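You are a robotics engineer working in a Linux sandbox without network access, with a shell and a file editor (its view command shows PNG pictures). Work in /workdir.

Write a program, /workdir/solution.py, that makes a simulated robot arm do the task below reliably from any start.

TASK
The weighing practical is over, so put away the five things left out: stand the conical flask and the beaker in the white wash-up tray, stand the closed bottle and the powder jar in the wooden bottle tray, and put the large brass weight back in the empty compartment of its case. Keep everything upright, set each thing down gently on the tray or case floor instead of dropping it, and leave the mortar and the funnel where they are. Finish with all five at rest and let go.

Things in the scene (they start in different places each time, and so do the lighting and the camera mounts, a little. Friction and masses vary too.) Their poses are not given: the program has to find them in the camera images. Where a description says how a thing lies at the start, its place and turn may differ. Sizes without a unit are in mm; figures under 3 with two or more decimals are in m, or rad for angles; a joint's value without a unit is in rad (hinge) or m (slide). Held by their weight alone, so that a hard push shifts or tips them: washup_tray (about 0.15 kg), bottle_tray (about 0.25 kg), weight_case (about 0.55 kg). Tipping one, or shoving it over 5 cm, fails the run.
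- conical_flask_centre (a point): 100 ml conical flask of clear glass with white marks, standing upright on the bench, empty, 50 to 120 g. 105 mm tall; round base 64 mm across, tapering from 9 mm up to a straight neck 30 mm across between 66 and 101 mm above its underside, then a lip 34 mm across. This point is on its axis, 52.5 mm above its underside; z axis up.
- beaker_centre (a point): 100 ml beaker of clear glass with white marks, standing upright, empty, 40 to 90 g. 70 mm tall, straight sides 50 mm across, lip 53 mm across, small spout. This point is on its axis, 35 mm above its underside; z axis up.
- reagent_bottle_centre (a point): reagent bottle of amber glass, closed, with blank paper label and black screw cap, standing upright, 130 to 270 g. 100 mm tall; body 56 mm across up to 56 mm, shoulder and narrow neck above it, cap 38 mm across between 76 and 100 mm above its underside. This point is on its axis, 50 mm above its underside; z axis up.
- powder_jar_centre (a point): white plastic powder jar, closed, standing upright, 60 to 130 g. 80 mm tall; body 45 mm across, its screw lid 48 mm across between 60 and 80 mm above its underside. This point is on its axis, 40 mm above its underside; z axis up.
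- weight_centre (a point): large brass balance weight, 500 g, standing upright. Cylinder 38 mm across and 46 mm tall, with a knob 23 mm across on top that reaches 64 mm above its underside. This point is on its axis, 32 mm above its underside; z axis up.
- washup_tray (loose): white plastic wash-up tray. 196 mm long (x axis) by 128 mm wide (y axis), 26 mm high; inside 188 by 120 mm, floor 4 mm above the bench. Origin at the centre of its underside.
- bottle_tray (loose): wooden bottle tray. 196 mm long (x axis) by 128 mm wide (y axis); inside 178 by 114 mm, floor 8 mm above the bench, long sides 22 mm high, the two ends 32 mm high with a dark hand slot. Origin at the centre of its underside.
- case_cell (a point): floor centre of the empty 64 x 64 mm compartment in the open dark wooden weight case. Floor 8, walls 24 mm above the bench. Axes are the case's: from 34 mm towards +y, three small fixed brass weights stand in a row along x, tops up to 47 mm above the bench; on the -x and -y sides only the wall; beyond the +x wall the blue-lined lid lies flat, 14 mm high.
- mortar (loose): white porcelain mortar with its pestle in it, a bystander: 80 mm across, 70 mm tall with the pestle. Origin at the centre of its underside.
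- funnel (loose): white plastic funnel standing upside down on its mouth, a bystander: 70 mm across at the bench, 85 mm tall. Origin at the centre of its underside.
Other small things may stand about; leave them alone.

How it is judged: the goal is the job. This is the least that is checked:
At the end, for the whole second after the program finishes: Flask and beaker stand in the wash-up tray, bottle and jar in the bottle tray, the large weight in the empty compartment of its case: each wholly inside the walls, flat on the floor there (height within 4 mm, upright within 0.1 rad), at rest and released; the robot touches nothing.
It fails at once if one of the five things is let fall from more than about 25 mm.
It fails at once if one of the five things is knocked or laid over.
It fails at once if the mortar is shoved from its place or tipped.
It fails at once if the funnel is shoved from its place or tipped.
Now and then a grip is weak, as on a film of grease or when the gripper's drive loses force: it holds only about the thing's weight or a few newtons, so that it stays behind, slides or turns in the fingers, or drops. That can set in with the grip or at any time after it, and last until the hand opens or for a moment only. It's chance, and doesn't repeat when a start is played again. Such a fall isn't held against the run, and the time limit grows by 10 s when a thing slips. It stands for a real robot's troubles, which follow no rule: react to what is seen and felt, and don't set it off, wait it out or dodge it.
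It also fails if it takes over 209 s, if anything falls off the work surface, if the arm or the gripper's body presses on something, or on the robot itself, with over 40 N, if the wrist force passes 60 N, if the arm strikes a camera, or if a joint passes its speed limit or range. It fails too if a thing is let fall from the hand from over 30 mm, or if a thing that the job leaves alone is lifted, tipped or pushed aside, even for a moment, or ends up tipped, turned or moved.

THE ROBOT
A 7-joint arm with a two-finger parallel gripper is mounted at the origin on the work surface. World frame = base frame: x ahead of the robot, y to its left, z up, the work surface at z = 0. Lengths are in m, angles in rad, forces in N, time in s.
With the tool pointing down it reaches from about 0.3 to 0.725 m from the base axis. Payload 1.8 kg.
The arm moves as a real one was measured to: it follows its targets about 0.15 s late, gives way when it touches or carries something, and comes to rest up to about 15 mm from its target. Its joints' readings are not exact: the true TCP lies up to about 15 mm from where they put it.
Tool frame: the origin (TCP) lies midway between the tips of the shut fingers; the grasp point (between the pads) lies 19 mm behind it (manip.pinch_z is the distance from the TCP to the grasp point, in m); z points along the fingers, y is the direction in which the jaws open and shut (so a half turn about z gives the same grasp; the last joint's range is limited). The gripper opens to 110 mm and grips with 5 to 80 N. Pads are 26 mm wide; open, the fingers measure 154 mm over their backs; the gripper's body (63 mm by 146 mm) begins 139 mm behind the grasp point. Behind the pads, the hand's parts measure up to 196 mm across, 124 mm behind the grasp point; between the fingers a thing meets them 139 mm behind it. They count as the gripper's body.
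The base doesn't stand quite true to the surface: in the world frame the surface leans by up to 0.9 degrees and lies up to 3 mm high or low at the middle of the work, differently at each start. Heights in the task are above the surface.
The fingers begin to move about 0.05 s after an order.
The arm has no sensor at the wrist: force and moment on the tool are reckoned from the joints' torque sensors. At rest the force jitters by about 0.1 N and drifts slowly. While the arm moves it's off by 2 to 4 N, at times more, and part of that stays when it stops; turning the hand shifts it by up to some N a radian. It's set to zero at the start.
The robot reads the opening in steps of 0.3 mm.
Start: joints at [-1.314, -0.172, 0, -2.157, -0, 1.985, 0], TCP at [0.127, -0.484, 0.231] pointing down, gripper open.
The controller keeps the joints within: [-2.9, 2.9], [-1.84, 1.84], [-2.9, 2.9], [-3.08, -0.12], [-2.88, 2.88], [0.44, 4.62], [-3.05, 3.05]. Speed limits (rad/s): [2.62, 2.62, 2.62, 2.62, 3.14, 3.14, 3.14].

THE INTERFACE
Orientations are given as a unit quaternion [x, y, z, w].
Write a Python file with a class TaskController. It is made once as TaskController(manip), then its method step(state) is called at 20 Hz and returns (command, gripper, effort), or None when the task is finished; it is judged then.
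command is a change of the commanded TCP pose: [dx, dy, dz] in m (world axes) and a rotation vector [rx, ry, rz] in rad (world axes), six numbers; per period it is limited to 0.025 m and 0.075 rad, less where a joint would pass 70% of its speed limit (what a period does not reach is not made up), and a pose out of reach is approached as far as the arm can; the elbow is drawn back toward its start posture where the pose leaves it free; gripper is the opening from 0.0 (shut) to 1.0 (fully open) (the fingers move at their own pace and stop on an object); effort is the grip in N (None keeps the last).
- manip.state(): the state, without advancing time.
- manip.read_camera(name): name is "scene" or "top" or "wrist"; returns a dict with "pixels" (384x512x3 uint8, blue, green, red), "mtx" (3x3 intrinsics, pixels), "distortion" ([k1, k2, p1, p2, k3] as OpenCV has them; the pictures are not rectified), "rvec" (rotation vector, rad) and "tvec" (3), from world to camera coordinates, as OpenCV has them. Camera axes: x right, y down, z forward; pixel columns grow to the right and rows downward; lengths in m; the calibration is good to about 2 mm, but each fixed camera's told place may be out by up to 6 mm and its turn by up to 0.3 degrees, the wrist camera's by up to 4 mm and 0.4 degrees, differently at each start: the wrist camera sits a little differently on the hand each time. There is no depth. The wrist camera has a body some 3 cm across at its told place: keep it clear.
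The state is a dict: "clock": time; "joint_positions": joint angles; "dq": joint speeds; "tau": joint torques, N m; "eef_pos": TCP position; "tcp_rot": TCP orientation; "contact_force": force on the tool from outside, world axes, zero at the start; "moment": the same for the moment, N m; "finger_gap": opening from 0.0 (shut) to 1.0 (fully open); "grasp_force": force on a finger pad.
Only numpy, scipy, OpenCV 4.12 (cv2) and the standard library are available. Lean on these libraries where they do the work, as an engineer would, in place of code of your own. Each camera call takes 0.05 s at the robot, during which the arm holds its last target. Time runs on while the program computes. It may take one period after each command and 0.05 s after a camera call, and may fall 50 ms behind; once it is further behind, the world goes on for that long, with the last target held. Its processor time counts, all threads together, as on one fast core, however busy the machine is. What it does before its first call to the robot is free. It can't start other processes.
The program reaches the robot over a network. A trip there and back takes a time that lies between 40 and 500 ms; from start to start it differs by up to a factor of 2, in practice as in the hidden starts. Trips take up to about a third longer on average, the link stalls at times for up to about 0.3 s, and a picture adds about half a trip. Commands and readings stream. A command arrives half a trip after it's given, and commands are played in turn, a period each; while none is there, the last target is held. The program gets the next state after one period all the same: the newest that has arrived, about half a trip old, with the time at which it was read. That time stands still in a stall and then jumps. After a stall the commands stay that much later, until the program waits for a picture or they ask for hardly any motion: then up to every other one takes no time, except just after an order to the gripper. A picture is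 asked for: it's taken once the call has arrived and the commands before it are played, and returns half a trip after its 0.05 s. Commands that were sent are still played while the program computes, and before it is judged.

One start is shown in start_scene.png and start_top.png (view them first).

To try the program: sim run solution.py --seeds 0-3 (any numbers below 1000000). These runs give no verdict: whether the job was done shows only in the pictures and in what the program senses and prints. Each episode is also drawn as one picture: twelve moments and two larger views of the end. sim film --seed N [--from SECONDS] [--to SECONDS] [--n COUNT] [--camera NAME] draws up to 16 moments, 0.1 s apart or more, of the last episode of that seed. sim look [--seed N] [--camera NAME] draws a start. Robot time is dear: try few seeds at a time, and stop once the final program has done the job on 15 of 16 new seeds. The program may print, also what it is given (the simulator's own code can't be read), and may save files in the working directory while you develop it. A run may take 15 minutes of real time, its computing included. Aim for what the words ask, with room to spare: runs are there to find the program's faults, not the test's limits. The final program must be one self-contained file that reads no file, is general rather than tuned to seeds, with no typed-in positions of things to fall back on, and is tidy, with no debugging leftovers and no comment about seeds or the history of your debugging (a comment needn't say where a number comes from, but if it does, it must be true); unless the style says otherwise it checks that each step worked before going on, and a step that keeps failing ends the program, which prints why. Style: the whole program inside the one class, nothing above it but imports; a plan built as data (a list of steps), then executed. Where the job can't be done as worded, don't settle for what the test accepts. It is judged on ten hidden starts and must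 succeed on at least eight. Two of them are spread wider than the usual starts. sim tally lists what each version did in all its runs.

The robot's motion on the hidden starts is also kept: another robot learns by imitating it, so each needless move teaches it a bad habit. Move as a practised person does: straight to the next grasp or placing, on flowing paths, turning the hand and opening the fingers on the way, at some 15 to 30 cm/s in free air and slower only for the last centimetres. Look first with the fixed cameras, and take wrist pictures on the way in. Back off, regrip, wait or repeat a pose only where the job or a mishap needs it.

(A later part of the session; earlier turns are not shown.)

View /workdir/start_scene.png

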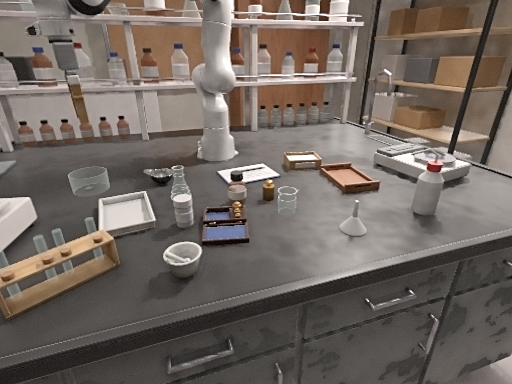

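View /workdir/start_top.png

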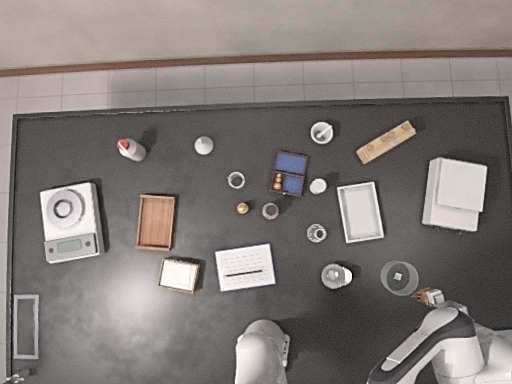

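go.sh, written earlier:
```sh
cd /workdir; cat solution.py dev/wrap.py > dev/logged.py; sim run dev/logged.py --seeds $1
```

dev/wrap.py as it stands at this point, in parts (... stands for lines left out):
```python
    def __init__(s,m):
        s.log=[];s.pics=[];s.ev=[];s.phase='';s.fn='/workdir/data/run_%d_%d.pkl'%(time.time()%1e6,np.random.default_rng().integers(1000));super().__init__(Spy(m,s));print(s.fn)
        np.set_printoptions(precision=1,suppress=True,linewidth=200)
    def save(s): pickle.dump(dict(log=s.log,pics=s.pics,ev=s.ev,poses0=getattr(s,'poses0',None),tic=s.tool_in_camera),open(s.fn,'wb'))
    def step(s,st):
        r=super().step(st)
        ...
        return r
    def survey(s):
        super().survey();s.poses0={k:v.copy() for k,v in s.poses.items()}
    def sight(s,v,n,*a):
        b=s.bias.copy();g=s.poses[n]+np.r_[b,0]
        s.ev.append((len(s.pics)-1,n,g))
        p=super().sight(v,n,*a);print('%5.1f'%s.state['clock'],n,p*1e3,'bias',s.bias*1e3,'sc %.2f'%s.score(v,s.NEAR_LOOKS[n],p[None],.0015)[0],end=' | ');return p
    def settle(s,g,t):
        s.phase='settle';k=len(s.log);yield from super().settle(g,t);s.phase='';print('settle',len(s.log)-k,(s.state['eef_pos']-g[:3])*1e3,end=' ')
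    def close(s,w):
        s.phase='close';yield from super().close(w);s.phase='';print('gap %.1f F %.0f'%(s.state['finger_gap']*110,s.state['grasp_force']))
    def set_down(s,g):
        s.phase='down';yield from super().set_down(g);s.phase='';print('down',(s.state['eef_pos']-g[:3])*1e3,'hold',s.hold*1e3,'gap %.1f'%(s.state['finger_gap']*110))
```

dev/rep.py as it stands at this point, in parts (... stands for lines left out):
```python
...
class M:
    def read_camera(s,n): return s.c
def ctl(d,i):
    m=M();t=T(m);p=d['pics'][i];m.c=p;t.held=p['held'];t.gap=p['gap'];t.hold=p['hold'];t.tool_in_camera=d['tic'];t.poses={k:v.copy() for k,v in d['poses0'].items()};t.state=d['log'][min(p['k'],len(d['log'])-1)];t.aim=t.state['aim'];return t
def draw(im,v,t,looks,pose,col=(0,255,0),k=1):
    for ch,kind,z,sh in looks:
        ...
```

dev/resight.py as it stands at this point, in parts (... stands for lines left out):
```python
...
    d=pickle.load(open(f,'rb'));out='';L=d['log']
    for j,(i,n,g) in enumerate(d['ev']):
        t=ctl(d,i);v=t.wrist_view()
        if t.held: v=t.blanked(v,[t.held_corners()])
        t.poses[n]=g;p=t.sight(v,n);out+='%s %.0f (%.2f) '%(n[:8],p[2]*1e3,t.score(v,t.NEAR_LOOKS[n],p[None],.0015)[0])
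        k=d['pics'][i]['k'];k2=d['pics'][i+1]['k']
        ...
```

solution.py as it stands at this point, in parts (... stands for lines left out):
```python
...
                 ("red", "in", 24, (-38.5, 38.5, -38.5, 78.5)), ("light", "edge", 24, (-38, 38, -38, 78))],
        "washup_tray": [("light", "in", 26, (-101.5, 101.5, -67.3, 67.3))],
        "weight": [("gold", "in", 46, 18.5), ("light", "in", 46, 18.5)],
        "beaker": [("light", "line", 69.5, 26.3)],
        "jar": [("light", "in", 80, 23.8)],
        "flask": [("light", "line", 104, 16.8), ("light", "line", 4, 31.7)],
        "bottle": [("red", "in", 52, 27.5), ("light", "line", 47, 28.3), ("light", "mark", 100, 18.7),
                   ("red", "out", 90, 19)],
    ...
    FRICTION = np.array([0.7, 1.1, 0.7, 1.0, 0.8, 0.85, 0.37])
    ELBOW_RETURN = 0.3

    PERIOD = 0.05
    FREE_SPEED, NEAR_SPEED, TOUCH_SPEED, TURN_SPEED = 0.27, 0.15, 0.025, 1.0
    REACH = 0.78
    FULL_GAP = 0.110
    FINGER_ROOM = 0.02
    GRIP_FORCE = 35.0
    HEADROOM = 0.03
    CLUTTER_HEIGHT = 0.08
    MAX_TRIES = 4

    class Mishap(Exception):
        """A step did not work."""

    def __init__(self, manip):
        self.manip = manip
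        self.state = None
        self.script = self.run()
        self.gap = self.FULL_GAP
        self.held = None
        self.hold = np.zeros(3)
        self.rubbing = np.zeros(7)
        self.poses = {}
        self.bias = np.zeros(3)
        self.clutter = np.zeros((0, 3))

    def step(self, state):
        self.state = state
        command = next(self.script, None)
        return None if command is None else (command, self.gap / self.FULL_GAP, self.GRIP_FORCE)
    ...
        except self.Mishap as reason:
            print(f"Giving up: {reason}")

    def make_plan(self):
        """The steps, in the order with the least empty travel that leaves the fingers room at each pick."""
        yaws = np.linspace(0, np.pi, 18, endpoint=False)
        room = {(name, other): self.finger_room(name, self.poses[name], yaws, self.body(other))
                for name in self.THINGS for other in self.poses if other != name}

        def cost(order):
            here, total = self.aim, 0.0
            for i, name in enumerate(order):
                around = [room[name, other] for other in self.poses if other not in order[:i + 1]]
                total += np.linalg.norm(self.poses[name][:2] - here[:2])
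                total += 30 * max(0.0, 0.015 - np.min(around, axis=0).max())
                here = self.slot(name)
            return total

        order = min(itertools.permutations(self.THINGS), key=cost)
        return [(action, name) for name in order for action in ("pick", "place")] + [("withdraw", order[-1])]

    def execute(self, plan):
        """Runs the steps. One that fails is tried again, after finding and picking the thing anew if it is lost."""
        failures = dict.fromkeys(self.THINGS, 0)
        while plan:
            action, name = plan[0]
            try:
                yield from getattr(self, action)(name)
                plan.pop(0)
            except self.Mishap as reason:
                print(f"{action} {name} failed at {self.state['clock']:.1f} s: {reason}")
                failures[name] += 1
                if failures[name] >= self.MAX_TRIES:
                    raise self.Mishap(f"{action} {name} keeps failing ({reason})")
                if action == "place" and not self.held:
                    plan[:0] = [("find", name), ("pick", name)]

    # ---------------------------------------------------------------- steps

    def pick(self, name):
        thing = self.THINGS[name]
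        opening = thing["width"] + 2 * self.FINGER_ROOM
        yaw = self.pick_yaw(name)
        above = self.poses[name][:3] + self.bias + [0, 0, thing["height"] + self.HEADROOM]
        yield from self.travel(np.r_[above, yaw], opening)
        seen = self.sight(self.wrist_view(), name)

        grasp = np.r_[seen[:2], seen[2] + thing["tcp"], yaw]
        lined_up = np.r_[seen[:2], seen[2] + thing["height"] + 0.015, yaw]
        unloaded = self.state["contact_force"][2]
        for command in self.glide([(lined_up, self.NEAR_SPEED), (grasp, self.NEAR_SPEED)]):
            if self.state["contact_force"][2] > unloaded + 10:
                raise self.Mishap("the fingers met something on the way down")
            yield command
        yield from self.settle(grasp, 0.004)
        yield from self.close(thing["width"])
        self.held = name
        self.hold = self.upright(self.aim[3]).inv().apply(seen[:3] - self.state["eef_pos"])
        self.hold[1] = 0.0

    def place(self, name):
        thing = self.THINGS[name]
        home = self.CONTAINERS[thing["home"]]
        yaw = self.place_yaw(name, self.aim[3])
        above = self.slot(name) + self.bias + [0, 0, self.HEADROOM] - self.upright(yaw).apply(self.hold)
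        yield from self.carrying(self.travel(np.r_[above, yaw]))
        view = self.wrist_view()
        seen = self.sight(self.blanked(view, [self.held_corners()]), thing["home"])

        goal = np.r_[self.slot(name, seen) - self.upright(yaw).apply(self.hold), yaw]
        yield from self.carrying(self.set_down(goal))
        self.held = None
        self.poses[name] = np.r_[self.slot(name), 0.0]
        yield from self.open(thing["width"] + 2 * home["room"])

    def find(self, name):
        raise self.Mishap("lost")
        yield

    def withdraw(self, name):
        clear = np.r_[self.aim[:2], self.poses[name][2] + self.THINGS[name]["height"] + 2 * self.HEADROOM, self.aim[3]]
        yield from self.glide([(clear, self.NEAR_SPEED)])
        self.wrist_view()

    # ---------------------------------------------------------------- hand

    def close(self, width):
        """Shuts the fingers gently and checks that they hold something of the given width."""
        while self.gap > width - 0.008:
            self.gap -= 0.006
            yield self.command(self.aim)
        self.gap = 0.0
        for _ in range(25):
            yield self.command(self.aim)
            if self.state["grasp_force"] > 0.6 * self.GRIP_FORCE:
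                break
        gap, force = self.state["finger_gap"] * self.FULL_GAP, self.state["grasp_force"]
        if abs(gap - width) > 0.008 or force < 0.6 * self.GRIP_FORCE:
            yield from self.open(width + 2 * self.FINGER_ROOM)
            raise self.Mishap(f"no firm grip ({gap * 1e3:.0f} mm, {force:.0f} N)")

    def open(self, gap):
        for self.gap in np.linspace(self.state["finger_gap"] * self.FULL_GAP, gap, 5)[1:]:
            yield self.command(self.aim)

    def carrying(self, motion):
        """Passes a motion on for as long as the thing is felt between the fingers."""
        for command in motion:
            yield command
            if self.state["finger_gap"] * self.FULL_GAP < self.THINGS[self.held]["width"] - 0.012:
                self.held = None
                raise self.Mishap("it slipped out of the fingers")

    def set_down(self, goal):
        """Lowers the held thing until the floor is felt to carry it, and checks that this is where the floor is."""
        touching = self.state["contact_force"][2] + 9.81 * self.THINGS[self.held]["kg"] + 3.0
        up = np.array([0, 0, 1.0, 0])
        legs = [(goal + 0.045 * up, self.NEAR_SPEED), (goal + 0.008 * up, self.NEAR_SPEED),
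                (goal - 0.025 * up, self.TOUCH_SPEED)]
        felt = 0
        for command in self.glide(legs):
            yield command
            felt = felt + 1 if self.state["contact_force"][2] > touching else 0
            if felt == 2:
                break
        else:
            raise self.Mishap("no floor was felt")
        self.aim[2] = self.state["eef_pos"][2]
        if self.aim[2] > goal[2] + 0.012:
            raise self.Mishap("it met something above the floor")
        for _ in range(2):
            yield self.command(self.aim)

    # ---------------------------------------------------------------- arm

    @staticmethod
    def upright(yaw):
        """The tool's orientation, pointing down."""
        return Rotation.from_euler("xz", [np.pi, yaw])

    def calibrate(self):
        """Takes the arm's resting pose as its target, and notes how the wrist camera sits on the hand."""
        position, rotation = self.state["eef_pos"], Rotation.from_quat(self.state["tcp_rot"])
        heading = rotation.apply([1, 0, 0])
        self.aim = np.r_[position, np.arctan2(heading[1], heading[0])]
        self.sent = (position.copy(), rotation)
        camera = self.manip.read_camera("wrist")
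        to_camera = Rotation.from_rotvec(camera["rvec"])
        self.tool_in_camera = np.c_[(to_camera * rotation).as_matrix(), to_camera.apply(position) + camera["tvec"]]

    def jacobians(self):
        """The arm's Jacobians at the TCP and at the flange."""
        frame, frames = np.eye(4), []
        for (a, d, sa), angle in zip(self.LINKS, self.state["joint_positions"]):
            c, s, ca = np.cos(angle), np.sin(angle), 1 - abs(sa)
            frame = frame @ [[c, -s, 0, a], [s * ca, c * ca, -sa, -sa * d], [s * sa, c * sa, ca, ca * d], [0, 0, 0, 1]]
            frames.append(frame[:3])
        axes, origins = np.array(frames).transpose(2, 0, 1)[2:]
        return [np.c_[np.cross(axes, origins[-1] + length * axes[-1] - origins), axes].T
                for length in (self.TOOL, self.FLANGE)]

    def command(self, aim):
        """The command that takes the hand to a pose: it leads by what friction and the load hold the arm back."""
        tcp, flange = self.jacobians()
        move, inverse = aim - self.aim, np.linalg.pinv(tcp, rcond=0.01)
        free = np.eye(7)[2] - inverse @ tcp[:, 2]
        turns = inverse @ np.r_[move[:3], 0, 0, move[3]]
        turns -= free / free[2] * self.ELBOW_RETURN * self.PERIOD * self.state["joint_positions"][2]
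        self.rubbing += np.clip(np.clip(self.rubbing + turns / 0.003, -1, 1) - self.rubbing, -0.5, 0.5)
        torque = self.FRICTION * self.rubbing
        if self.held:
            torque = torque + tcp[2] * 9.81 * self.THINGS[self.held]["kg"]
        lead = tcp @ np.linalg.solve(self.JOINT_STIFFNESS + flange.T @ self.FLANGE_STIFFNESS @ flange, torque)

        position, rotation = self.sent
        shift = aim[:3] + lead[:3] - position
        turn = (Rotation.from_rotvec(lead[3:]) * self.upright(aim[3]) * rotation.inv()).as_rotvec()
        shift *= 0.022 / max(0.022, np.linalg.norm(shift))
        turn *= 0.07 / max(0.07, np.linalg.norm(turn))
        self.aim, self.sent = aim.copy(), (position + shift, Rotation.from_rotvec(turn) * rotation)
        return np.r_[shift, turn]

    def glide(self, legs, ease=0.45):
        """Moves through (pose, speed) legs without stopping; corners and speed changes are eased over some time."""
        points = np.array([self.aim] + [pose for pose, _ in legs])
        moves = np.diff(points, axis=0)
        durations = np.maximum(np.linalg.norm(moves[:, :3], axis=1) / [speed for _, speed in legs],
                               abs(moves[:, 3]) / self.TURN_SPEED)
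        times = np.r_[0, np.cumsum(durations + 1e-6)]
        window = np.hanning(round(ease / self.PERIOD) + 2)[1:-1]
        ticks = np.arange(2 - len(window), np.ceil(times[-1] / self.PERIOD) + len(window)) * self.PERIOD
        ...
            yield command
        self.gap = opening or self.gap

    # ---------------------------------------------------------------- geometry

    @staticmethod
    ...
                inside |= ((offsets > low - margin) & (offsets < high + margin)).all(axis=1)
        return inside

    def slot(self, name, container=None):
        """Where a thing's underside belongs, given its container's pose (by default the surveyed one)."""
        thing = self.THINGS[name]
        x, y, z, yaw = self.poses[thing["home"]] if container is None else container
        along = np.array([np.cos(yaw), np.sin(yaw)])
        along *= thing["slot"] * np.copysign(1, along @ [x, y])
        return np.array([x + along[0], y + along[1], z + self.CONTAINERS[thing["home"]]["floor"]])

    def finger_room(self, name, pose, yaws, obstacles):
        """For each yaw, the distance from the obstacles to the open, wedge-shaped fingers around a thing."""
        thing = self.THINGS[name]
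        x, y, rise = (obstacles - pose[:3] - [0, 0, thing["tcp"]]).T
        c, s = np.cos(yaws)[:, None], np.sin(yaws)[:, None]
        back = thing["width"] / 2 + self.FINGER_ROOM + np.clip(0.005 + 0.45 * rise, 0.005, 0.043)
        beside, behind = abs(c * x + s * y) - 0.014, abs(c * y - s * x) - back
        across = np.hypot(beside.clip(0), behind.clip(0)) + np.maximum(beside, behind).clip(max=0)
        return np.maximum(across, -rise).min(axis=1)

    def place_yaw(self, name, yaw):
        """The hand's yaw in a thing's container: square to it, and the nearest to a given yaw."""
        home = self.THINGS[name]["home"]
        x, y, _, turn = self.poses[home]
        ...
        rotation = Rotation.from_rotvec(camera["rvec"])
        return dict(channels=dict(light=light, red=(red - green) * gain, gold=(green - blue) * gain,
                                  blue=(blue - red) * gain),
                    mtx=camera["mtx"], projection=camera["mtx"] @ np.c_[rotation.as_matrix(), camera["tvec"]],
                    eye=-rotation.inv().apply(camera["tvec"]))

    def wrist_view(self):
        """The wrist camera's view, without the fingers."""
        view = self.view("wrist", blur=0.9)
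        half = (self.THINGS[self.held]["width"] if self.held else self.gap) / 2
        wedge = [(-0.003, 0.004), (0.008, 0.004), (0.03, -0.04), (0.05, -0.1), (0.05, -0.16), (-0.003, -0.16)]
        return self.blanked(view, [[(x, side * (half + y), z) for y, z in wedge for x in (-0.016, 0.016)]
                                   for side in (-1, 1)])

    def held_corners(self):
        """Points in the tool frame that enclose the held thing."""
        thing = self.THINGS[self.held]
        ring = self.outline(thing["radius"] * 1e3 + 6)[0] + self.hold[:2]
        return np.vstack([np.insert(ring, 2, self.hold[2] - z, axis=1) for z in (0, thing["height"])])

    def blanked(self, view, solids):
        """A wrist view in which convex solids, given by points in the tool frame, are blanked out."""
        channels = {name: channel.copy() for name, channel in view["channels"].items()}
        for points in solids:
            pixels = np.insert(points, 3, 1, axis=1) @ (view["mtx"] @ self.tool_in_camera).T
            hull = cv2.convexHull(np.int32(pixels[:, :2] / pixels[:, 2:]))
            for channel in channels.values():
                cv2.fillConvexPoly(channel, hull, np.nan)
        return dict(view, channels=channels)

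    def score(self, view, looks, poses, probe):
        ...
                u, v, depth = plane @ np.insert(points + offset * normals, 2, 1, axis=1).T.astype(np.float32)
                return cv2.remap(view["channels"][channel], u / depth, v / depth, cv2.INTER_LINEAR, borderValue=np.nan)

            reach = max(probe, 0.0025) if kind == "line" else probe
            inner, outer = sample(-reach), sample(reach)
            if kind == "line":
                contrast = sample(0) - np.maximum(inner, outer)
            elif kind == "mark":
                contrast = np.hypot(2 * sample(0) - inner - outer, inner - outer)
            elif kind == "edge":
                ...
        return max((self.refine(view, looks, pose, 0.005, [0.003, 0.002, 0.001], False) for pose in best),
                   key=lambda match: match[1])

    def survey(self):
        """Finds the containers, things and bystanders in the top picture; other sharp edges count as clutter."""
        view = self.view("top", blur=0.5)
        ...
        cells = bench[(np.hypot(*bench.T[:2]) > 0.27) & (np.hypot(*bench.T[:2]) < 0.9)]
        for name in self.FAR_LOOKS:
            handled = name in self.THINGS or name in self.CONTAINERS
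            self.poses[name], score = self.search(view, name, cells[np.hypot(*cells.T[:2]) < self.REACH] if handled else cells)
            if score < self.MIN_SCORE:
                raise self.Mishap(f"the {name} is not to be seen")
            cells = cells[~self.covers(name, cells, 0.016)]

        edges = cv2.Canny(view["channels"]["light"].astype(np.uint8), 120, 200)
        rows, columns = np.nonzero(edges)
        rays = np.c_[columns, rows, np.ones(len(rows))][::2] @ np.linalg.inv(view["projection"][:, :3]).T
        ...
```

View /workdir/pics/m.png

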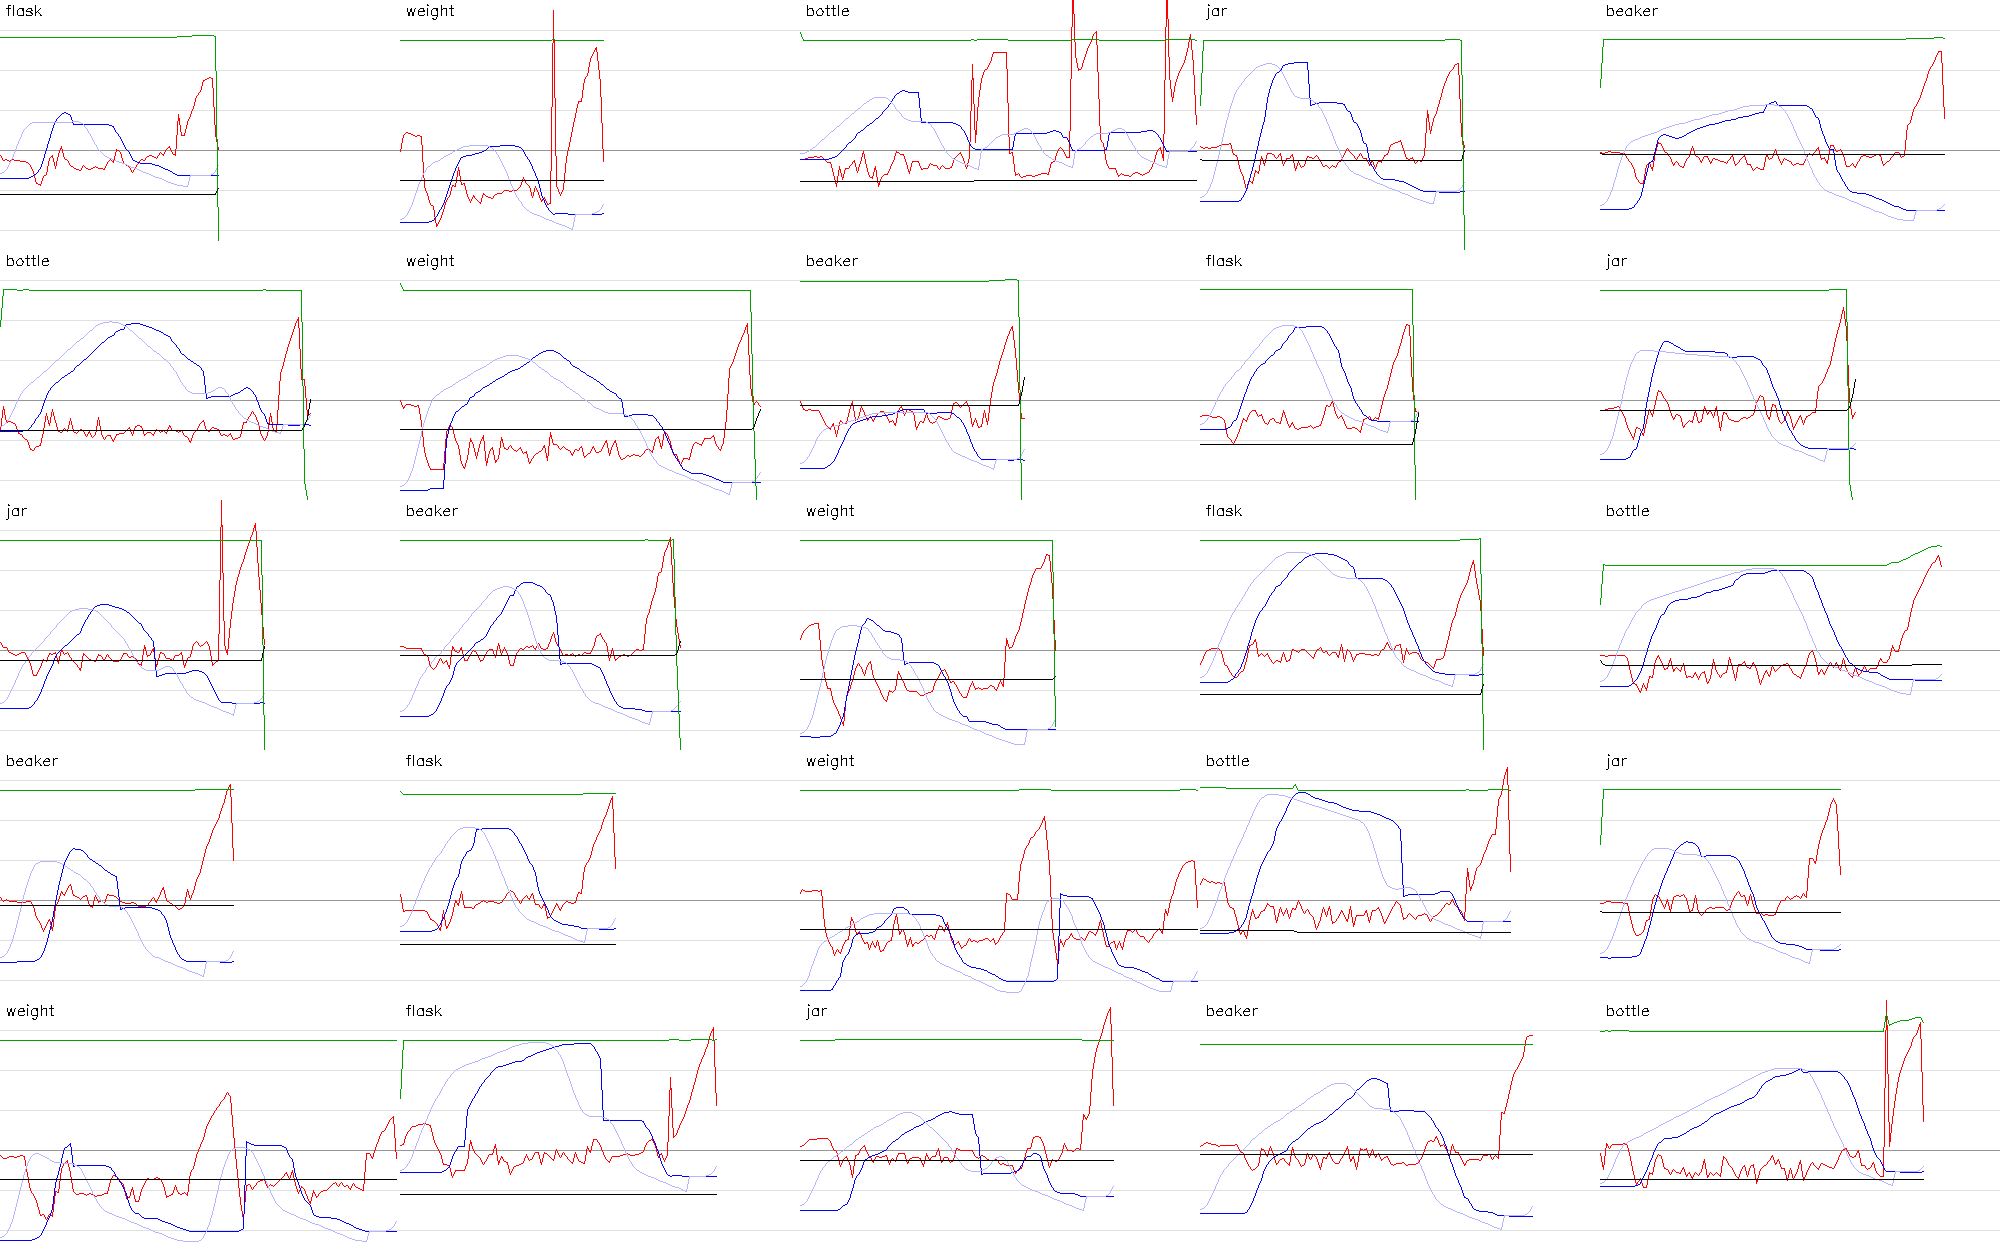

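```bash
cd /workdir; python3 - <<'E'
s=open('solution.py').read()
def between(a,b,new):
    global s
    i=s.index(a);j=s.index(b,i) if b else len(s);s=s[:i]+new+s[j:]
s=s.replace("tcp=0.072","tcp=0.075").replace("tcp=0.070","tcp=0.077").replace("tcp=0.022","tcp=0.025").replace("tcp=0.048","tcp=0.050")
s=s.replace('"beaker": [("light", "line", 69.5, 26.3)],','"beaker": [("light", "ridge", 69.5, 26.3)],').replace('[("light", "line", 104, 16.8), ("light", "line", 4, 31.7)]','[("light", "ridge", 104, 16.8), ("light", "ridge", 4, 31.7)]')
s=s.replace('''if kind == "line" else probe''','''if kind in ("line", "ridge") else probe''')
s=s.replace('''            elif kind == "mark":''','''            elif kind == "ridge":
                contrast = abs(sample(0) - (inner + outer) / 2) - abs(inner - outer) / 2
            elif kind == "mark":''')
between("    PERIOD =","    class Mishap",'''    PERIOD = 0.05
    FREE_SPEED, NEAR_SPEED, SLOW_SPEED, TOUCH_SPEED = 0.27, 0.17, 0.07, 0.025
    TURN_SPEED, ELBOW_SPEED = 1.0, 1.1
    EASY_REACH, FULL_REACH = 0.745, 0.78
    FULL_GAP = 0.110
    FINGER_ROOM = 0.02
    GRIP_FORCE = 35.0
    HEADROOM = 0.03
    CLUTTER_HEIGHT = 0.08
    MAX_TRIES = 4
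    UP = np.array([0, 0, 1.0, 0])

''')
s=s.replace("self.REACH","self.FULL_REACH")
between("        self.poses = {}","    def step",'''        self.poses = {}
        self.sighted = {}
        self.bias = np.zeros(4)
        self.clutter = np.zeros((0, 3))

''')
between("    def make_plan","    # ---------------------------------------------------------------- arm",'''    def make_plan(self):
        """The steps, in the order with the least empty travel that leaves the fingers room at each pick and place."""
        yaws = np.linspace(0, np.pi, 18, endpoint=False)
        at_pick, at_place = {}, {}
        for name, other in itertools.product(self.THINGS, self.poses):
            at_pick[name, other] = self.finger_room(name, self.poses[name], yaws, self.body(other))
            at_place[name, other] = self.finger_room(name, self.slot(name), [self.place_yaw(name, 0)], self.body(other))

        def cost(order):
            here, total = self.aim, 0.0
            for i, name in enumerate(order):
                standing = [other for other in self.poses if other not in order[:i + 1]]
                rooms = [np.min([at_pick[name, other] for other in standing], axis=0).max()]
                rooms += [at_place[name, other][0] for other in order[i + 1:]]
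                total += np.linalg.norm(self.poses[name][:2] - here[:2]) + 30 * max(0.0, 0.018 - min(rooms))
                here = self.slot(name)
            return total

        order = min(itertools.permutations(self.THINGS), key=cost)
        return [(action, name) for name in order for action in ("pick", "place")] + [("check", order[-1])]

    def execute(self, plan):
        """Runs the steps. A step may add follow-up steps; one that fails is replaced by the steps that make up for it."""
        failures = dict.fromkeys(self.THINGS, 0)
        while plan:
            action, name = plan.pop(0)
            try:
                follow_up = yield from getattr(self, action)(name)
            except self.Mishap as reason:
                print(f"{action} {name} failed at {self.state['clock']:.1f} s: {reason}")
                failures[name] += 1
                if failures[name] > self.MAX_TRIES:
                    raise self.Mishap(f"{action} {name} keeps failing: {reason}")
                if not self.held and isinstance(reason, self.Lost):
                    plan = [step for step in plan if step != ("place", name)]
                    action = "find"
                follow_up = [(action, name)]
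            if follow_up and follow_up != plan:
                plan = follow_up + plan

    # ---------------------------------------------------------------- steps

    def pick(self, name):
        """Looks at a thing from just above it, lowers the open fingers round it and grips it."""
        thing = self.THINGS[name]
        yaw = self.pick_yaw(name)
        above = np.r_[(self.poses[name] + self.bias)[:3], yaw] + (thing["height"] + self.HEADROOM) * self.UP
        yield from self.travel(above, thing["width"] + 2 * self.FINGER_ROOM)
        foot = np.r_[self.sight(self.wrist_view(), name)[:3], yaw]

        grasp = foot + thing["tcp"] * self.UP
        unloaded = self.state["contact_force"][2]
        for command in self.glide([(foot + (thing["height"] + 0.018) * self.UP, self.NEAR_SPEED),
                                   (grasp + 0.01 * self.UP, self.NEAR_SPEED), (grasp, self.SLOW_SPEED)]):
            yield command
            if self.state["contact_force"][2] > unloaded + 10:
                raise self.Mishap("the fingers met something on the way down")
        yield from self.settle(grasp)
        yield from self.close(thing["width"])
        self.held = name
        self.hold = self.upright(yaw).inv().apply(foot[:3] - self.state["eef_pos"]) * [1, 0, 1]

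    def place(self, name):
        """Carries the held thing to its slot, sets it down by feel and lets go; a doubtful placing is checked."""
        thing = self.THINGS[name]
        home = thing["home"]
        yaw = self.place_yaw(name, self.aim[3])
        offset = np.r_[-self.upright(yaw).apply(self.hold), yaw]
        container, sighted_yaw = self.sighted.pop(home, (None, np.inf))
        if abs(sighted_yaw - yaw) > 1:
            above = self.slot(name) + self.bias + offset + self.HEADROOM * self.UP
            above[2] = max(above[2], self.viewing_height(home, above))
            yield from self.carrying(self.travel(above))
            container = self.sight(self.blanked(self.wrist_view(), self.held_corners()), home)

        goal = self.slot(name, container) + offset
        miss = yield from self.carrying(self.set_down(goal))
        firm = self.state["grasp_force"] > self.GRIP_FORCE / 2
        if miss[2] > 0.013 and not self.hangs_low:
            self.hangs_low = True
            self.hold[2] += miss[2]
            raise self.Mishap("it touched down early, so it has slid in the fingers or met a wall")
        self.held, self.hangs_low = None, False
        self.poses[name] = self.slot(name)
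        yield from self.open(thing["width"] + 2 * self.CONTAINERS[home]["room"])
        if not firm or abs(miss).max() > 0.013:
            return [("check", name)]
        self.sighted[home] = (container + miss[2] / 2 * self.UP, yaw)

    def check(self, name):
        """Lifts the open hand off a thing just set down, and sees that it stands in its slot."""
        above = self.aim.copy()
        above[2] = self.poses[name][2] + self.bias[2] + self.THINGS[name]["height"] + self.HEADROOM + 0.015
        above[2] = max(above[2], self.viewing_height(self.THINGS[name]["home"], above))
        yield from self.glide([(above, self.NEAR_SPEED)])
        view = self.wrist_view()
        return self.steps_left(view, name, self.sight(view, name, expected=self.aim, within=0.02))

    def find(self, name):
        """Looks for a lost thing around where it was last known to be; failing that, asks the top camera."""
        above = np.r_[(self.poses[name] + self.bias)[:2], 0.2, self.aim[3]]
        above[:2] -= self.upright(above[3]).apply([0.03, 0, 0])[:2]
        above[:2] *= np.clip(np.hypot(*above[:2]), 0.33, 0.7) / np.hypot(*above[:2])
        bearing = np.arctan2(above[1], above[0])
        above[3] = np.clip(above[3], bearing - 2.2, bearing + 2.2)
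        yield from self.travel(above, self.FULL_GAP)
        view = self.wrist_view()
        try:
            seen = self.sight(view, name, within=0.16)
        except self.Lost:
            cells = self.bench_cells(self.FULL_REACH)
            for other in self.poses.keys() - self.CONTAINERS.keys():
                cells = cells[~self.covers(other, cells, 0.02)]
            self.poses[name], _ = self.search(self.view("top", blur=0.5), name, cells)
            raise
        return self.steps_left(view, name, seen)

    def steps_left(self, view, name, seen):
        """Nothing if a thing seen in a wrist view stands well in its slot, or else the steps to put it there."""
        home = self.THINGS[name]["home"]
        self.poses[name] = seen - self.bias
        if self.covers(home, self.poses[name][None], 0.02)[0]:
            slot = self.slot(name, self.sight(view, home))
            if np.linalg.norm((seen - slot)[:2]) < self.CONTAINERS[home]["room"]:
                return []
        return [("pick", name), ("place", name)]

    # ---------------------------------------------------------------- hand

    def close(self, width):
        """Shuts the fingers gently and checks for a firm grip of the right width; a weak one is renewed once."""
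        for _ in range(2):
            for self.gap in np.arange(self.gap - 0.007, width - 0.012, -0.007):
                yield self.command(self.aim)
            self.gap = 0.0
            for _ in range(22):
                yield self.command(self.aim)
                if self.state["grasp_force"] > 0.6 * self.GRIP_FORCE:
                    break
            gap, force = self.state["finger_gap"] * self.FULL_GAP, self.state["grasp_force"]
            fits = abs(gap - width) < 0.008
            if fits and force > 0.6 * self.GRIP_FORCE:
                return
            yield from self.open(width + 2 * self.FINGER_ROOM)
            if not fits:
                break
        raise self.Mishap(f"no firm grip ({gap * 1e3:.0f} mm, {force:.0f} N)")

    def open(self, gap):
        for self.gap in np.linspace(self.state["finger_gap"] * self.FULL_GAP, gap, 5)[1:]:
            yield self.command(self.aim)

    def carrying(self, motion):
        """Passes a motion on for as long as the thing is felt between the fingers, and returns its result."""
        name, last_felt = self.held, self.state["eef_pos"]
        while self.state["finger_gap"] * self.FULL_GAP > self.THINGS[name]["width"] - 0.012:
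            if self.state["grasp_force"] > 0.5:
                last_felt = self.state["eef_pos"]
            try:
                yield next(motion)
            except StopIteration as end:
                return end.value
        self.held, self.hangs_low = None, False
        self.poses[name] = np.r_[last_felt[:2] - self.bias[:2], 0, 0]
        raise self.Lost("it slipped out of the fingers")

    def set_down(self, goal):
        """Lowers the held thing until the floor is felt to carry it. Returns how far from the goal that was."""
        above = goal + np.clip(self.aim[2] - goal[2], self.HEADROOM, 0.05) * self.UP
        legs = [(above, self.NEAR_SPEED)] if np.linalg.norm((goal - self.aim)[:2]) < 0.04 else self.arc(above)
        legs += [(goal + 0.025 * self.UP, self.NEAR_SPEED), (goal + 0.012 * self.UP, self.SLOW_SPEED),
                 (goal - 0.03 * self.UP, self.TOUCH_SPEED)]
        rise = max(4.5, 9.81 * self.THINGS[self.held]["kg"] + 2)
        forces = []
        for command in self.glide(legs):
            yield command
            forces.append(self.state["contact_force"][2])
            arrived = np.linalg.norm(self.state["eef_pos"] - goal[:3]) < 0.05
            if arrived and min(forces[-2:]) > np.median(forces) + rise:
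                break
        self.aim[2] = self.state["eef_pos"][2]
        for _ in range(2):
            yield self.command(self.aim)
        return self.state["eef_pos"] - goal[:3]

''')
s=s.replace('''        """A step did not work."""
''','''        """A step did not work."""

    class Lost(Mishap):
        """Something is not where it was thought to be."""
''').replace("        self.hold = np.zeros(3)\n","        self.hold = np.zeros(3)\n        self.hangs_low = False\n")
s=s.replace('''        self.tool_in_camera = np.c_[(to_camera * rotation).as_matrix(), to_camera.apply(position) + camera["tvec"]]
''','''        self.tool_to_pixels = camera["mtx"] @ np.c_[(to_camera * rotation).as_matrix(),
                                                    to_camera.apply(position) + camera["tvec"]]
''')
between("    def glide","    # ---------------------------------------------------------------- geometry",'''    def elbow_bend(self, poses):
        """About how far the elbow is bent at each pose; near full reach it changes fast."""
        upper, fore = np.hypot(*self.LINKS[2][1:2], self.LINKS[3][0]), np.hypot(*self.LINKS[4][:2])
        span = np.hypot(np.hypot(*poses.T[:2]) - self.LINKS[6][0], poses[:, 2] + self.TOOL - self.LINKS[0][1])
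        return np.arccos(np.clip((span ** 2 - upper ** 2 - fore ** 2) / (2 * upper * fore), -1, 1))

    def glide(self, legs, ease=0.45):
        """Moves through (pose, speed) legs without stopping; corners and speed changes are eased over some time."""
        points = np.array([self.aim] + [pose for pose, _ in legs])
        moves = np.diff(points, axis=0)
        durations = np.max([np.linalg.norm(moves[:, :3], axis=1) / [speed for _, speed in legs],
                            abs(moves[:, 3]) / self.TURN_SPEED,
                            abs(np.diff(self.elbow_bend(points))) / self.ELBOW_SPEED], axis=0)
        times = np.r_[0, np.cumsum(durations + 1e-6)]
        window = np.hanning(round(ease / self.PERIOD) + 2)[1:-1]
        ticks = np.arange(2 - len(window), np.ceil(times[-1] / self.PERIOD) + len(window)) * self.PERIOD
        path = [np.convolve(np.interp(ticks, times, axis), window / window.sum(), "valid") for axis in points.T]
        for pose in np.transpose(path):
            yield self.command(pose)

    def settle(self, goal):
        """Lets the arm arrive, and makes up for it if it comes to rest beside the goal."""
        for _ in range(3):
            for tick in range(25):
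                error = goal[:3] - self.state["eef_pos"]
                if np.linalg.norm(error[:2]) < 0.0045 and abs(error[2]) < 0.007:
                    return
                if tick >= 10 and abs(self.state["dq"][[1, 3, 5]]).max() < 0.02:
                    break
                yield self.command(self.aim)
            yield from self.glide([(self.aim + np.r_[error, 0], self.SLOW_SPEED)], ease=0.2)
        raise self.Mishap("the arm does not reach the grasp")

    def arc(self, goal):
        """Legs that lead straight to the goal as seen from above, arching over whatever stands in the way."""
        shares = np.linspace(0, 1, 25)
        line = self.aim + shares[:, None] * (goal - self.aim)
        obstacles = self.obstacles(without=self.held) + self.bias[:3]
        distance = np.linalg.norm(line[:, None, :2] - obstacles[:, :2], axis=2)
        lowest = np.where(distance < 0.085, obstacles[:, 2], 0).max(axis=1)
        if self.held:
            below = np.where(distance < self.THINGS[self.held]["radius"] + 0.035, obstacles[:, 2], 0.005).max(axis=1)
            lowest = np.maximum(lowest, below + self.hold[2])
        lowest += self.HEADROOM
        lowest[[0, -1]] = np.maximum(lowest[[0, -1]], line[[0, -1], 2])
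        hull = ConvexHull(np.r_[np.c_[shares, lowest], [[0, -1], [1, -1]]])
        crests = sorted(i for i in hull.vertices if i < len(line))
        line[:, 2] = np.interp(shares, shares[crests], lowest[crests])
        return [(pose, self.FREE_SPEED) for pose in line]

    def travel(self, goal, opening=None):
        """Arcs to the goal, or as far above it as its neighbours ask for, and opens the fingers once under way."""
        start = self.aim[:2]
        for command in self.glide(self.arc(goal)):
            if opening and np.linalg.norm(self.aim[:2] - start) > 0.03:
                self.gap = opening
            yield command
        if opening and self.gap != opening:
            yield from self.open(opening)

''')
between("    def slot","    def finger_room",'''    def slot(self, name, container=None):
        """Where a thing belongs, given its container's pose (by default the surveyed one).

        In a tray at the edge of the arm's reach the two things stand closer together, towards the near end.
        """
        thing = self.THINGS[name]
        x, y, z, yaw = self.poses[thing["home"]] if container is None else container
        outward = np.array([np.cos(yaw), np.sin(yaw)])
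        outward *= np.copysign(1, outward @ [x, y])
        beyond = np.clip(np.linalg.norm([x, y] + 0.043 * outward) - self.EASY_REACH, 0, 0.016)
        along = thing["slot"] - beyond * {-1: 0.5, 0: 0, 1: 1}[np.sign(thing["slot"])]
        return np.r_[[x, y] + along * outward, z + self.CONTAINERS[thing["home"]]["floor"], 0]

    def viewing_height(self, name, pose):
        """The least height of the hand at which the far end of something is still in the wrist picture."""
        points = self.upright(pose[3]).inv().apply(self.body(name) + self.bias[:3] - pose[:3])
        above_edge = self.tool_to_pixels[1] - 15 * self.tool_to_pixels[2]
        return pose[2] - (np.insert(points, 3, 1, axis=1) @ above_edge).min() / above_edge[2]

''')
between("    def wrist_view","    def score",'''    def wrist_view(self):
        """The wrist camera's view, without the fingers."""
        view = self.view("wrist", blur=0.9)
        half = (self.THINGS[self.held]["width"] if self.held else self.gap) / 2
        wedge = [(-0.003, 0.004), (0.008, 0.004), (0.03, -0.04), (0.05, -0.1), (0.05, -0.16), (-0.003, -0.16)]
        for side in (-1, 1):
            self.blanked(view, [(x, side * (half + y), z) for y, z in wedge for x in (-0.016, 0.016)])
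        return view

    def held_corners(self):
        """Points in the tool frame that enclose the held thing."""
        thing = self.THINGS[self.held]
        ring = self.outline(thing["radius"] * 1e3 + 6)[0] + self.hold[:2]
        return np.vstack([np.insert(ring, 2, self.hold[2] - z, axis=1) for z in (0, thing["height"])])

    def blanked(self, view, points):
        """Blanks a convex solid, given by points in the tool frame, out of a wrist view."""
        pixels = np.insert(points, 3, 1, axis=1) @ self.tool_to_pixels.T
        for channel in view["channels"].values():
            cv2.fillConvexPoly(channel, cv2.convexHull(np.int32(pixels[:, :2] / pixels[:, 2:])), np.nan)
        return view

''')
s=s.replace('''                    mtx=camera["mtx"], projection=''','''                    projection=''')
between("    def survey","        edges = cv2",'''    def bench_cells(self, reach):
        cells = self.grid(np.arange(0.16, reach, 0.004), np.arange(-0.72, 0.72, 0.004), [0], [0])
        return cells[(np.hypot(*cells.T[:2]) > 0.27) & (np.hypot(*cells.T[:2]) < reach)]

    def survey(self):
        """Finds the containers, things and bystanders in the top picture; other sharp edges count as clutter."""
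        view = self.view("top", blur=0.5)
        cells = self.bench_cells(0.92)
        for name in self.FAR_LOOKS:
            reach = self.FULL_REACH if name in self.NEAR_LOOKS else np.inf
            self.poses[name], score = self.search(view, name, cells[np.hypot(*cells.T[:2]) < reach])
            if score < self.MIN_SCORE:
                raise self.Lost(f"the top camera does not see the {name}")
            cells = cells[~self.covers(name, cells, 0.016)]

''')
between("    def sight",None,'''    def sight(self, view, name, expected=None, within=0.048):
        """The pose, as the arm's readings have it, of something surveyed that is now in the wrist view."""
        looks = self.NEAR_LOOKS[name]
        guess = self.poses[name] + self.bias
        if expected is not None:
            guess[:2] = expected[:2]
        offsets = np.arange(-within, within + 0.001, 0.002)
        poses = guess + self.grid(offsets, offsets, [0], [0])
        start = poses[self.score(view, looks, poses, 0.003).argmax()]
        ray = start[:3] + [0, 0, looks[0][2] / 1e3] - view["eye"]
        matches = [self.refine(view, looks, start + np.r_[ray / ray[2] * rise, 0], 0.0015,
                               [0.0015, 0.001, 0.0005, 0.0005, 0.00025], True) for rise in (-0.01, 0, 0.01)]
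        pose, score = max(matches, key=lambda match: match[1] - 150 * (match[0][2] - guess[2]) ** 2)
        if score < self.MIN_SCORE:
            raise self.Lost(f"the wrist camera does not see the {name}")
        if within < 0.1:
            self.bias[:3] += (pose - self.poses[name] - self.bias)[:3] / 2
        return pose
''')
open('solution.py','w').write(s)
w=open('dev/wrap.py').read()
w=w.replace("tic=s.tool_in_camera","t2p=s.tool_to_pixels").replace("def sight(s,v,n,*a):","def sight(s,v,n,**a):").replace("np.r_[b,0]","b").replace("sight(v,n,*a)","sight(v,n,**a)").replace("n,p*1e3,'bias',s.bias*1e3","n,p[:3]*1e3,'d',(p-g)[:3]*1e3").replace("settle(s,g,t)","settle(s,g)").replace("settle(g,t)","settle(g)")
w=w.replace("yield from super().set_down(g);","r=yield from super().set_down(g);").replace("'gap %.1f'%(s.state['finger_gap']*110))","'gap %.1f'%(s.state['finger_gap']*110));return r")
open('dev/wrap.py','w').write(w)
r=open('dev/rep.py').read()
r=r.replace("t.tool_in_camera=d['tic']","t.tool_to_pixels=d['t2p'] if 't2p' in d else d['pics'][0]['mtx']@d['tic']")
open('dev/rep.py','w').write(r)
E
cd dev; sed -i 's/\[t.held_corners()\]/t.held_corners()/' *.py; python3 resight.py 0;  bash go.sh 5-8
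```

```text
flask 2 (0.55) washup_t 3 (0.55) [-2 -8 -14] weight 12 (0.57) case 5 (0.36) [7 -3 -10] bottle 2 (0.25) bottle_t 9 (0.32) [-5 3 0] bottle_t 3 (0.36) [-0 -5 0] bottle_t 4 (0.35) [-2 -6 0] jar 9 (0.74) bottle_t 2 (0.27) [9 1 -2] beaker 6 (0.66) washup_t 3 (0.54) [-2 -7 -16] 
bottle 0 (0.28) bottle_t -5 (0.30) [4 3 12] weight -1 (0.53) case -4 (0.29) [3 -5 -8] beaker -2 (0.67) washup_t 1 (0.52) [2 6 -6] flask 2 (0.51) washup_t 5 (0.58) [1 6 -6] jar 3 (0.75) bottle_t -3 (0.33) [8 19 11] 
jar 0 (0.80) bottle_t -8 (0.24) [6 10 9] beaker -1 (0.64) washup_t 4 (0.49) [-4 8 -11] weight 1 (0.57) case -1 (0.30) [1 9 -8] flask -4 (0.42) washup_t 3 (0.55) [-4 7 -11] bottle -0 (0.19) bottle -1 (0.20) bottle_t -4 (0.38) [1 5 7] 
beaker 4 (0.75) washup_t 0 (0.50) [0 12 -18] flask 1 (0.46) washup_t 3 (0.56) [-3 11 -18] weight -1 (0.56) case 4 (0.26) [-4 5 -17] case 4 (0.25) [-4 5 -17] bottle 2 (0.25) bottle_t -3 (0.30) [9 18 -13] jar 0 (0.80) bottle_t -1 (0.24) [1 24 -14] 
weight -2 (0.59) case -5 (0.27) [4 -4 -7] case 2 (0.29) [-3 -5 -7] flask 5 (0.46) washup_t -3 (0.55) [0 -12 -17] jar -1 (0.79) bottle_t -0 (0.29) [5 12 5] beaker 1 (0.66) washup_t -2 (0.52) [-4 -10 -18] bottle -3 (0.29) bottle_t -1 (0.43) [6 6 7] 
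flask [-2.4  0.8 -3.7 -3.5  0.3] -1.7 +- 1.9
weight [ 7.3  3.   1.1 -4.1 -4.   4.1 -2.6] 0.7 +- 4.1
bottle [-5.5 -0.4 -2.2  4.   1.1  8.8  6.3] 1.7 +- 4.6
jar [8.7 8.1 5.6 0.9 4.7] 5.6 +- 2.8
beaker [-1.8  1.5 -3.6  0.3 -3.8] -1.5 +- 2.1
seed 5: ran (47.86 s, 0.53 s of it while the program computed)
  peaks (forces smoothed over 0.04 s; joint_speed as a share of its limit): {'wrist_N': 14.91, 'joint_speed': 0.43}
  printed:
    /workdir/data/run_223217_982.pkl
      3.6 beaker [ 483.8 -178.3   -3. ] d [  1.8 -14.3  -3. ] sc 0.74 | settle 3 [-4.3  1.  -2. ] gap 47.6 F 35
      7.4 washup_tray [ 406.9 -408.5   -4.5] d [ -3.  -10.3  -3. ] sc 0.55 | down [-5.1 -2.3 -0.8] hold [-0.9 -0.  33. ] gap 47.6
     11.3 weight [ 423.5 -219.6   -4. ] d [ 1.1 -0.2 -1. ] sc 0.59 | settle 5 [-4.   1.  -3.7] gap 35.2 F 35
     16.0 case [570.3 217.1  -0.5] d [6.3 1.5 3. ] sc 0.27 | down [-1.4 -2.7  1.9] hold [-1.1 -0.  20.7] gap 35.2
     20.4 jar [633.4 104.1  -2. ] d [ 5.2 -1.2  0. ] sc 0.84 | settle 3 [-3.4 -2.5  1.1] gap 44.8 F 35
     24.4 bottle_tray [ 698.1 -118.    -3. ] d [ 1.4 -4.7 -1. ] sc 0.27 | down [-2.2 -1.9 -1.6] hold [-0.  -0.  46.8] gap 44.8
     28.5 bottle [514.1 -37.7  -7.5] d [ 3.7  2.  -5. ] sc 0.22 | settle 3 [-3.9 -1.6  4.3] gap 35.2 F 36
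    down [-1.5 -2.6 -4.5] hold [-0.9 -0.  73.2] gap 35.2
     35.4 flask [542.6  61.5 -12. ] d [-2.7  3.2 -7. ] sc 0.44 | settle 2 [-4.  -2.   5.5] gap 29.0 F 34
     40.2 washup_tray [ 412.1 -408.4   -3.5] d [-3.9 -5.3  5. ] sc 0.57 | down [  1.5   1.  -14.7] hold [ 0.5 -0.  71.4] gap 29.0
    check flask failed at 44.7 s: the wrist camera does not see the flask
     45.9 flask [ 377.3 -421.1   -7. ] d [ 1.7 -8.3 -5. ] sc 0.12 |  45.9 washup_tray [ 411.5 -408.9   -5. ] d [-2.5 -3.2  1. ] sc 0.84 | All five things are put away.
seed 6: ran (44.14 s, 0.42 s of it while the program computed)
  peaks (forces smoothed over 0.04 s; joint_speed as a share of its limit): {'wrist_N': 16.49, 'joint_speed': 0.43}
  printed:
    /workdir/data/run_223216_823.pkl
      3.1 jar [ 477.1 -220.     5. ] d [-0.9 -6.   5. ] sc 0.82 | settle 3 [-3.6  0.4 -1.1] gap 44.8 F 35
      8.2 bottle_tray [488.8 444.    2.5] d [3.3 9.  0. ] sc 0.26 | down [-1.3 -4.4  3.7] hold [ 0.5 -0.  45.2] gap 44.8
     11.7 bottle [609.8 204.    6.5] d [11.6 -5.5  4. ] sc 0.26 | settle 3 [-2.5 -3.6  4.8] gap 34.9 F 35
    down [ 0.1 -4.   4.3] hold [-0.5 -0.  72.1] gap 34.9
     18.6 flask [400.4 253.3   7.5] d [3.4 0.5 3. ] sc 0.52 | settle 6 [-0.2 -3.1 -4. ] gap 27.6 F 36
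     22.7 washup_tray [690.9  79.2   8. ] d [ 2.2 -6.9  2. ] sc 0.55 | down [-1.5 -2.2 -3.2] hold [-0.1 -0.  71.2] gap 27.6
     26.6 beaker [555.8 -75.1   4. ] d [-4.  -3.7 -3. ] sc 0.63 | settle 2 [-3.7 -1.1  0.5] gap 47.3 F 35
    down [-2.7 -0.3 -3.7] hold [ 0.8 -0.  34.7] gap 47.3
     34.3 weight [499.3  -6.4   4.5] d [-1.5  0.9 -1. ] sc 0.57 | settle 3 [-3.7 -1.2 -1.5] gap 34.9 F 35
     38.6 case [ 439.9 -394.5    7. ] d [-12.2   2.3   2. ] sc 0.27 | down [-1.5  1.1 -2.6] hold [ 0.2 -0.  21.4] gap 34.9
     42.3 weight [ 437.7 -396.3   18. ] d [-8.3 -0.6  4. ] sc 0.64 |  42.3 case [ 439.6 -394.9    4. ] d [-2.3  1.1 -4. ] sc 0.42 | All five things are put away.
seed 7: ran (46.08 s, 0.39 s of it while the program computed)
  peaks (forces smoothed over 0.04 s; joint_speed as a share of its limit): {'wrist_N': 13.7, 'joint_speed': 0.36}
  printed:
    /workdir/data/run_223216_464.pkl
      2.8 flask [ 405.5 -264.2   -1. ] d [ 1.5 -8.2 -1. ] sc 0.46 | settle 1 [-3.3  0.5  3.2] gap 27.6 F 35
      6.6 washup_tray [626.8 -82.9   4.5] d [-20.   -3.8   5. ] sc 0.46 | down [-1.1 -1.7 15.3] hold [-0.1 -0.  71.3] gap 27.6
    place flask failed at 8.0 s: it touched down early, so it has slid in the fingers or met a wall
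      8.7 washup_tray [649.5 -82.7   6. ] d [12.8 -1.7  4. ] sc 0.57 | down [ -1.4  -1.3 -17.9] hold [-0.1 -0.  86.6] gap 27.6
     12.6 flask [606.2 -87.1  -1. ] d [ 2.1 -5.  -9. ] sc 0.22 |  12.6 washup_tray [650.4 -83.5   4.5] d [6.2 0.8 5. ] sc 0.70 |  14.2 beaker [528.7  48.7   5. ] d [6.4 5.6 3. ] sc 0.70 | settle 2 [-3.8 -1.6 -0.5] gap 48.2 F 26
     17.8 washup_tray [650.7 -84.9   3.5] d [ 0.2 -3.7  0. ] sc 0.53 | down [-2.4 -2.3  1.4] hold [ 0.7 -0.  34. ] gap 47.9
     22.6 weight [525.8 287.5   7.5] d [4.2 4.5 4. ] sc 0.58 | settle 2 [-2.9 -3.3 -1.1] gap 34.9 F 35
     25.8 case [415.1 439.2   7.5] d [3.4 3.  2. ] sc 0.36 | down [-0.6 -2.9  0.9] hold [ 1.7 -0.  20.9] gap 34.9
     30.1 bottle [461.2 131.7   1.5] d [-0.2  4.  -5. ] sc 0.24 | settle 2 [-2.9 -2.  -1. ] gap 34.9 F 31
     34.4 bottle_tray [ 396.5 -391.1  -10. ] d [  2.1 -13.8 -14. ] sc 0.41 | down [ 1.2 -0.5  4.6] hold [ 1.3 -0.  72.7] gap 34.9
     38.3 jar [ 600.3 -210.6    2. ] d [-9.1  1.6  5. ] sc 0.75 | settle 1 [-3.5  2.3  5.2] gap 44.8 F 35
    down [-0.7  0.2  6.2] hold [ 0.2  0.  46.9] gap 44.8
     44.1 jar [ 435.9 -390.2   10.5] d [ 6.1 -7.1  3. ] sc 0.70 |  44.1 bottle_tray [ 392.3 -391.9   -5. ] d [-1.6 -4.9 -6. ] sc 0.34 | All five things are put away.
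seed 8: ran (48.66 s, 0.41 s of it while the program computed)
  peaks (forces smoothed over 0.04 s; joint_speed as a share of its limit): {'wrist_N': 17.45, 'joint_speed': 0.42}
  printed:
    /workdir/data/run_223216_309.pkl
      2.8 jar [ 372.8 -282.4    2. ] d [ 0.8 -2.4  2. ] sc 0.80 | settle 2 [-3.6  1.3  3.4] gap 44.8 F 33
      8.0 bottle_tray [457.4 341.1   1. ] d [ 7.   4.3 -0. ] sc 0.31 | down [-0.6 -3.7 -0.7] hold [ 0.6 -0.  45.7] gap 44.8
     12.1 flask [457.2   4.    2. ] d [-0.7 -5.9  1. ] sc 0.44 | settle 2 [-3.6  2.   3. ] gap 27.0 F 35
     15.3 washup_tray [617.9 -88.    4.5] d [ 0.3 -4.   3. ] sc 0.55 | down [-0.7 -0.8 -2.9] hold [ 0.3  0.  70.9] gap 27.0
     19.1 beaker [ 664.2 -247.8    3. ] d [-1.5 -4.7  0. ] sc 0.70 | settle 2 [-4.1 -1.1 -0.1] gap 47.3 F 35
    down [-1.8  0.4 -1.5] hold [ 1.2 -0.  34.3] gap 46.5
     26.1 bottle [689.8 177.7  -0. ] d [ 5.8  4.1 -3. ] sc 0.24 | settle 2 [-3.5 -1.   0.3] gap 33.8 F 35
    down [ 0.2 -3.5  0.2] hold [ 0.7 -0.  72.6] gap 33.8
     33.4 weight [506.1 115.4  -0.5] d [-1.8  1.8 -2. ] sc 0.60 | settle 2 [-3.2 -2.5 -1. ] gap 34.1 F 35
    place weight failed at 36.2 s: it slipped out of the fingers
     37.0 weight [517.   97.2   0.5] d [  8.8 -16.   -0. ] sc 0.56 |  38.5 weight [515.8  97.7  -0.5] d [-1.3  0.5 -1. ] sc 0.59 | settle 4 [-3.2 -2.  -3.3] gap 34.9 F 23
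     43.5 case [ 431.8 -462.2    1. ] d [-8.5 -3.   1. ] sc 0.36 | down [-0.9  2.1 -0. ] hold [ 1.9  0.  21. ] gap 34.1
     46.9 weight [ 429.8 -459.8   13.5] d [-6.3  0.9  5. ] sc 0.67 |  46.9 case [ 431.  -462.2    1. ] d [-1.9 -2.  -2. ] sc 0.49 | All five things are put away.
seed 5 drawn, picture: /workdir/pics/film_40_5.png
seed 6 drawn, picture: /workdir/pics/film_40_6.png
seed 7 drawn, picture: /workdir/pics/film_40_7.png
seed 8 drawn, picture: /workdir/pics/film_40_8.png
4 run
```

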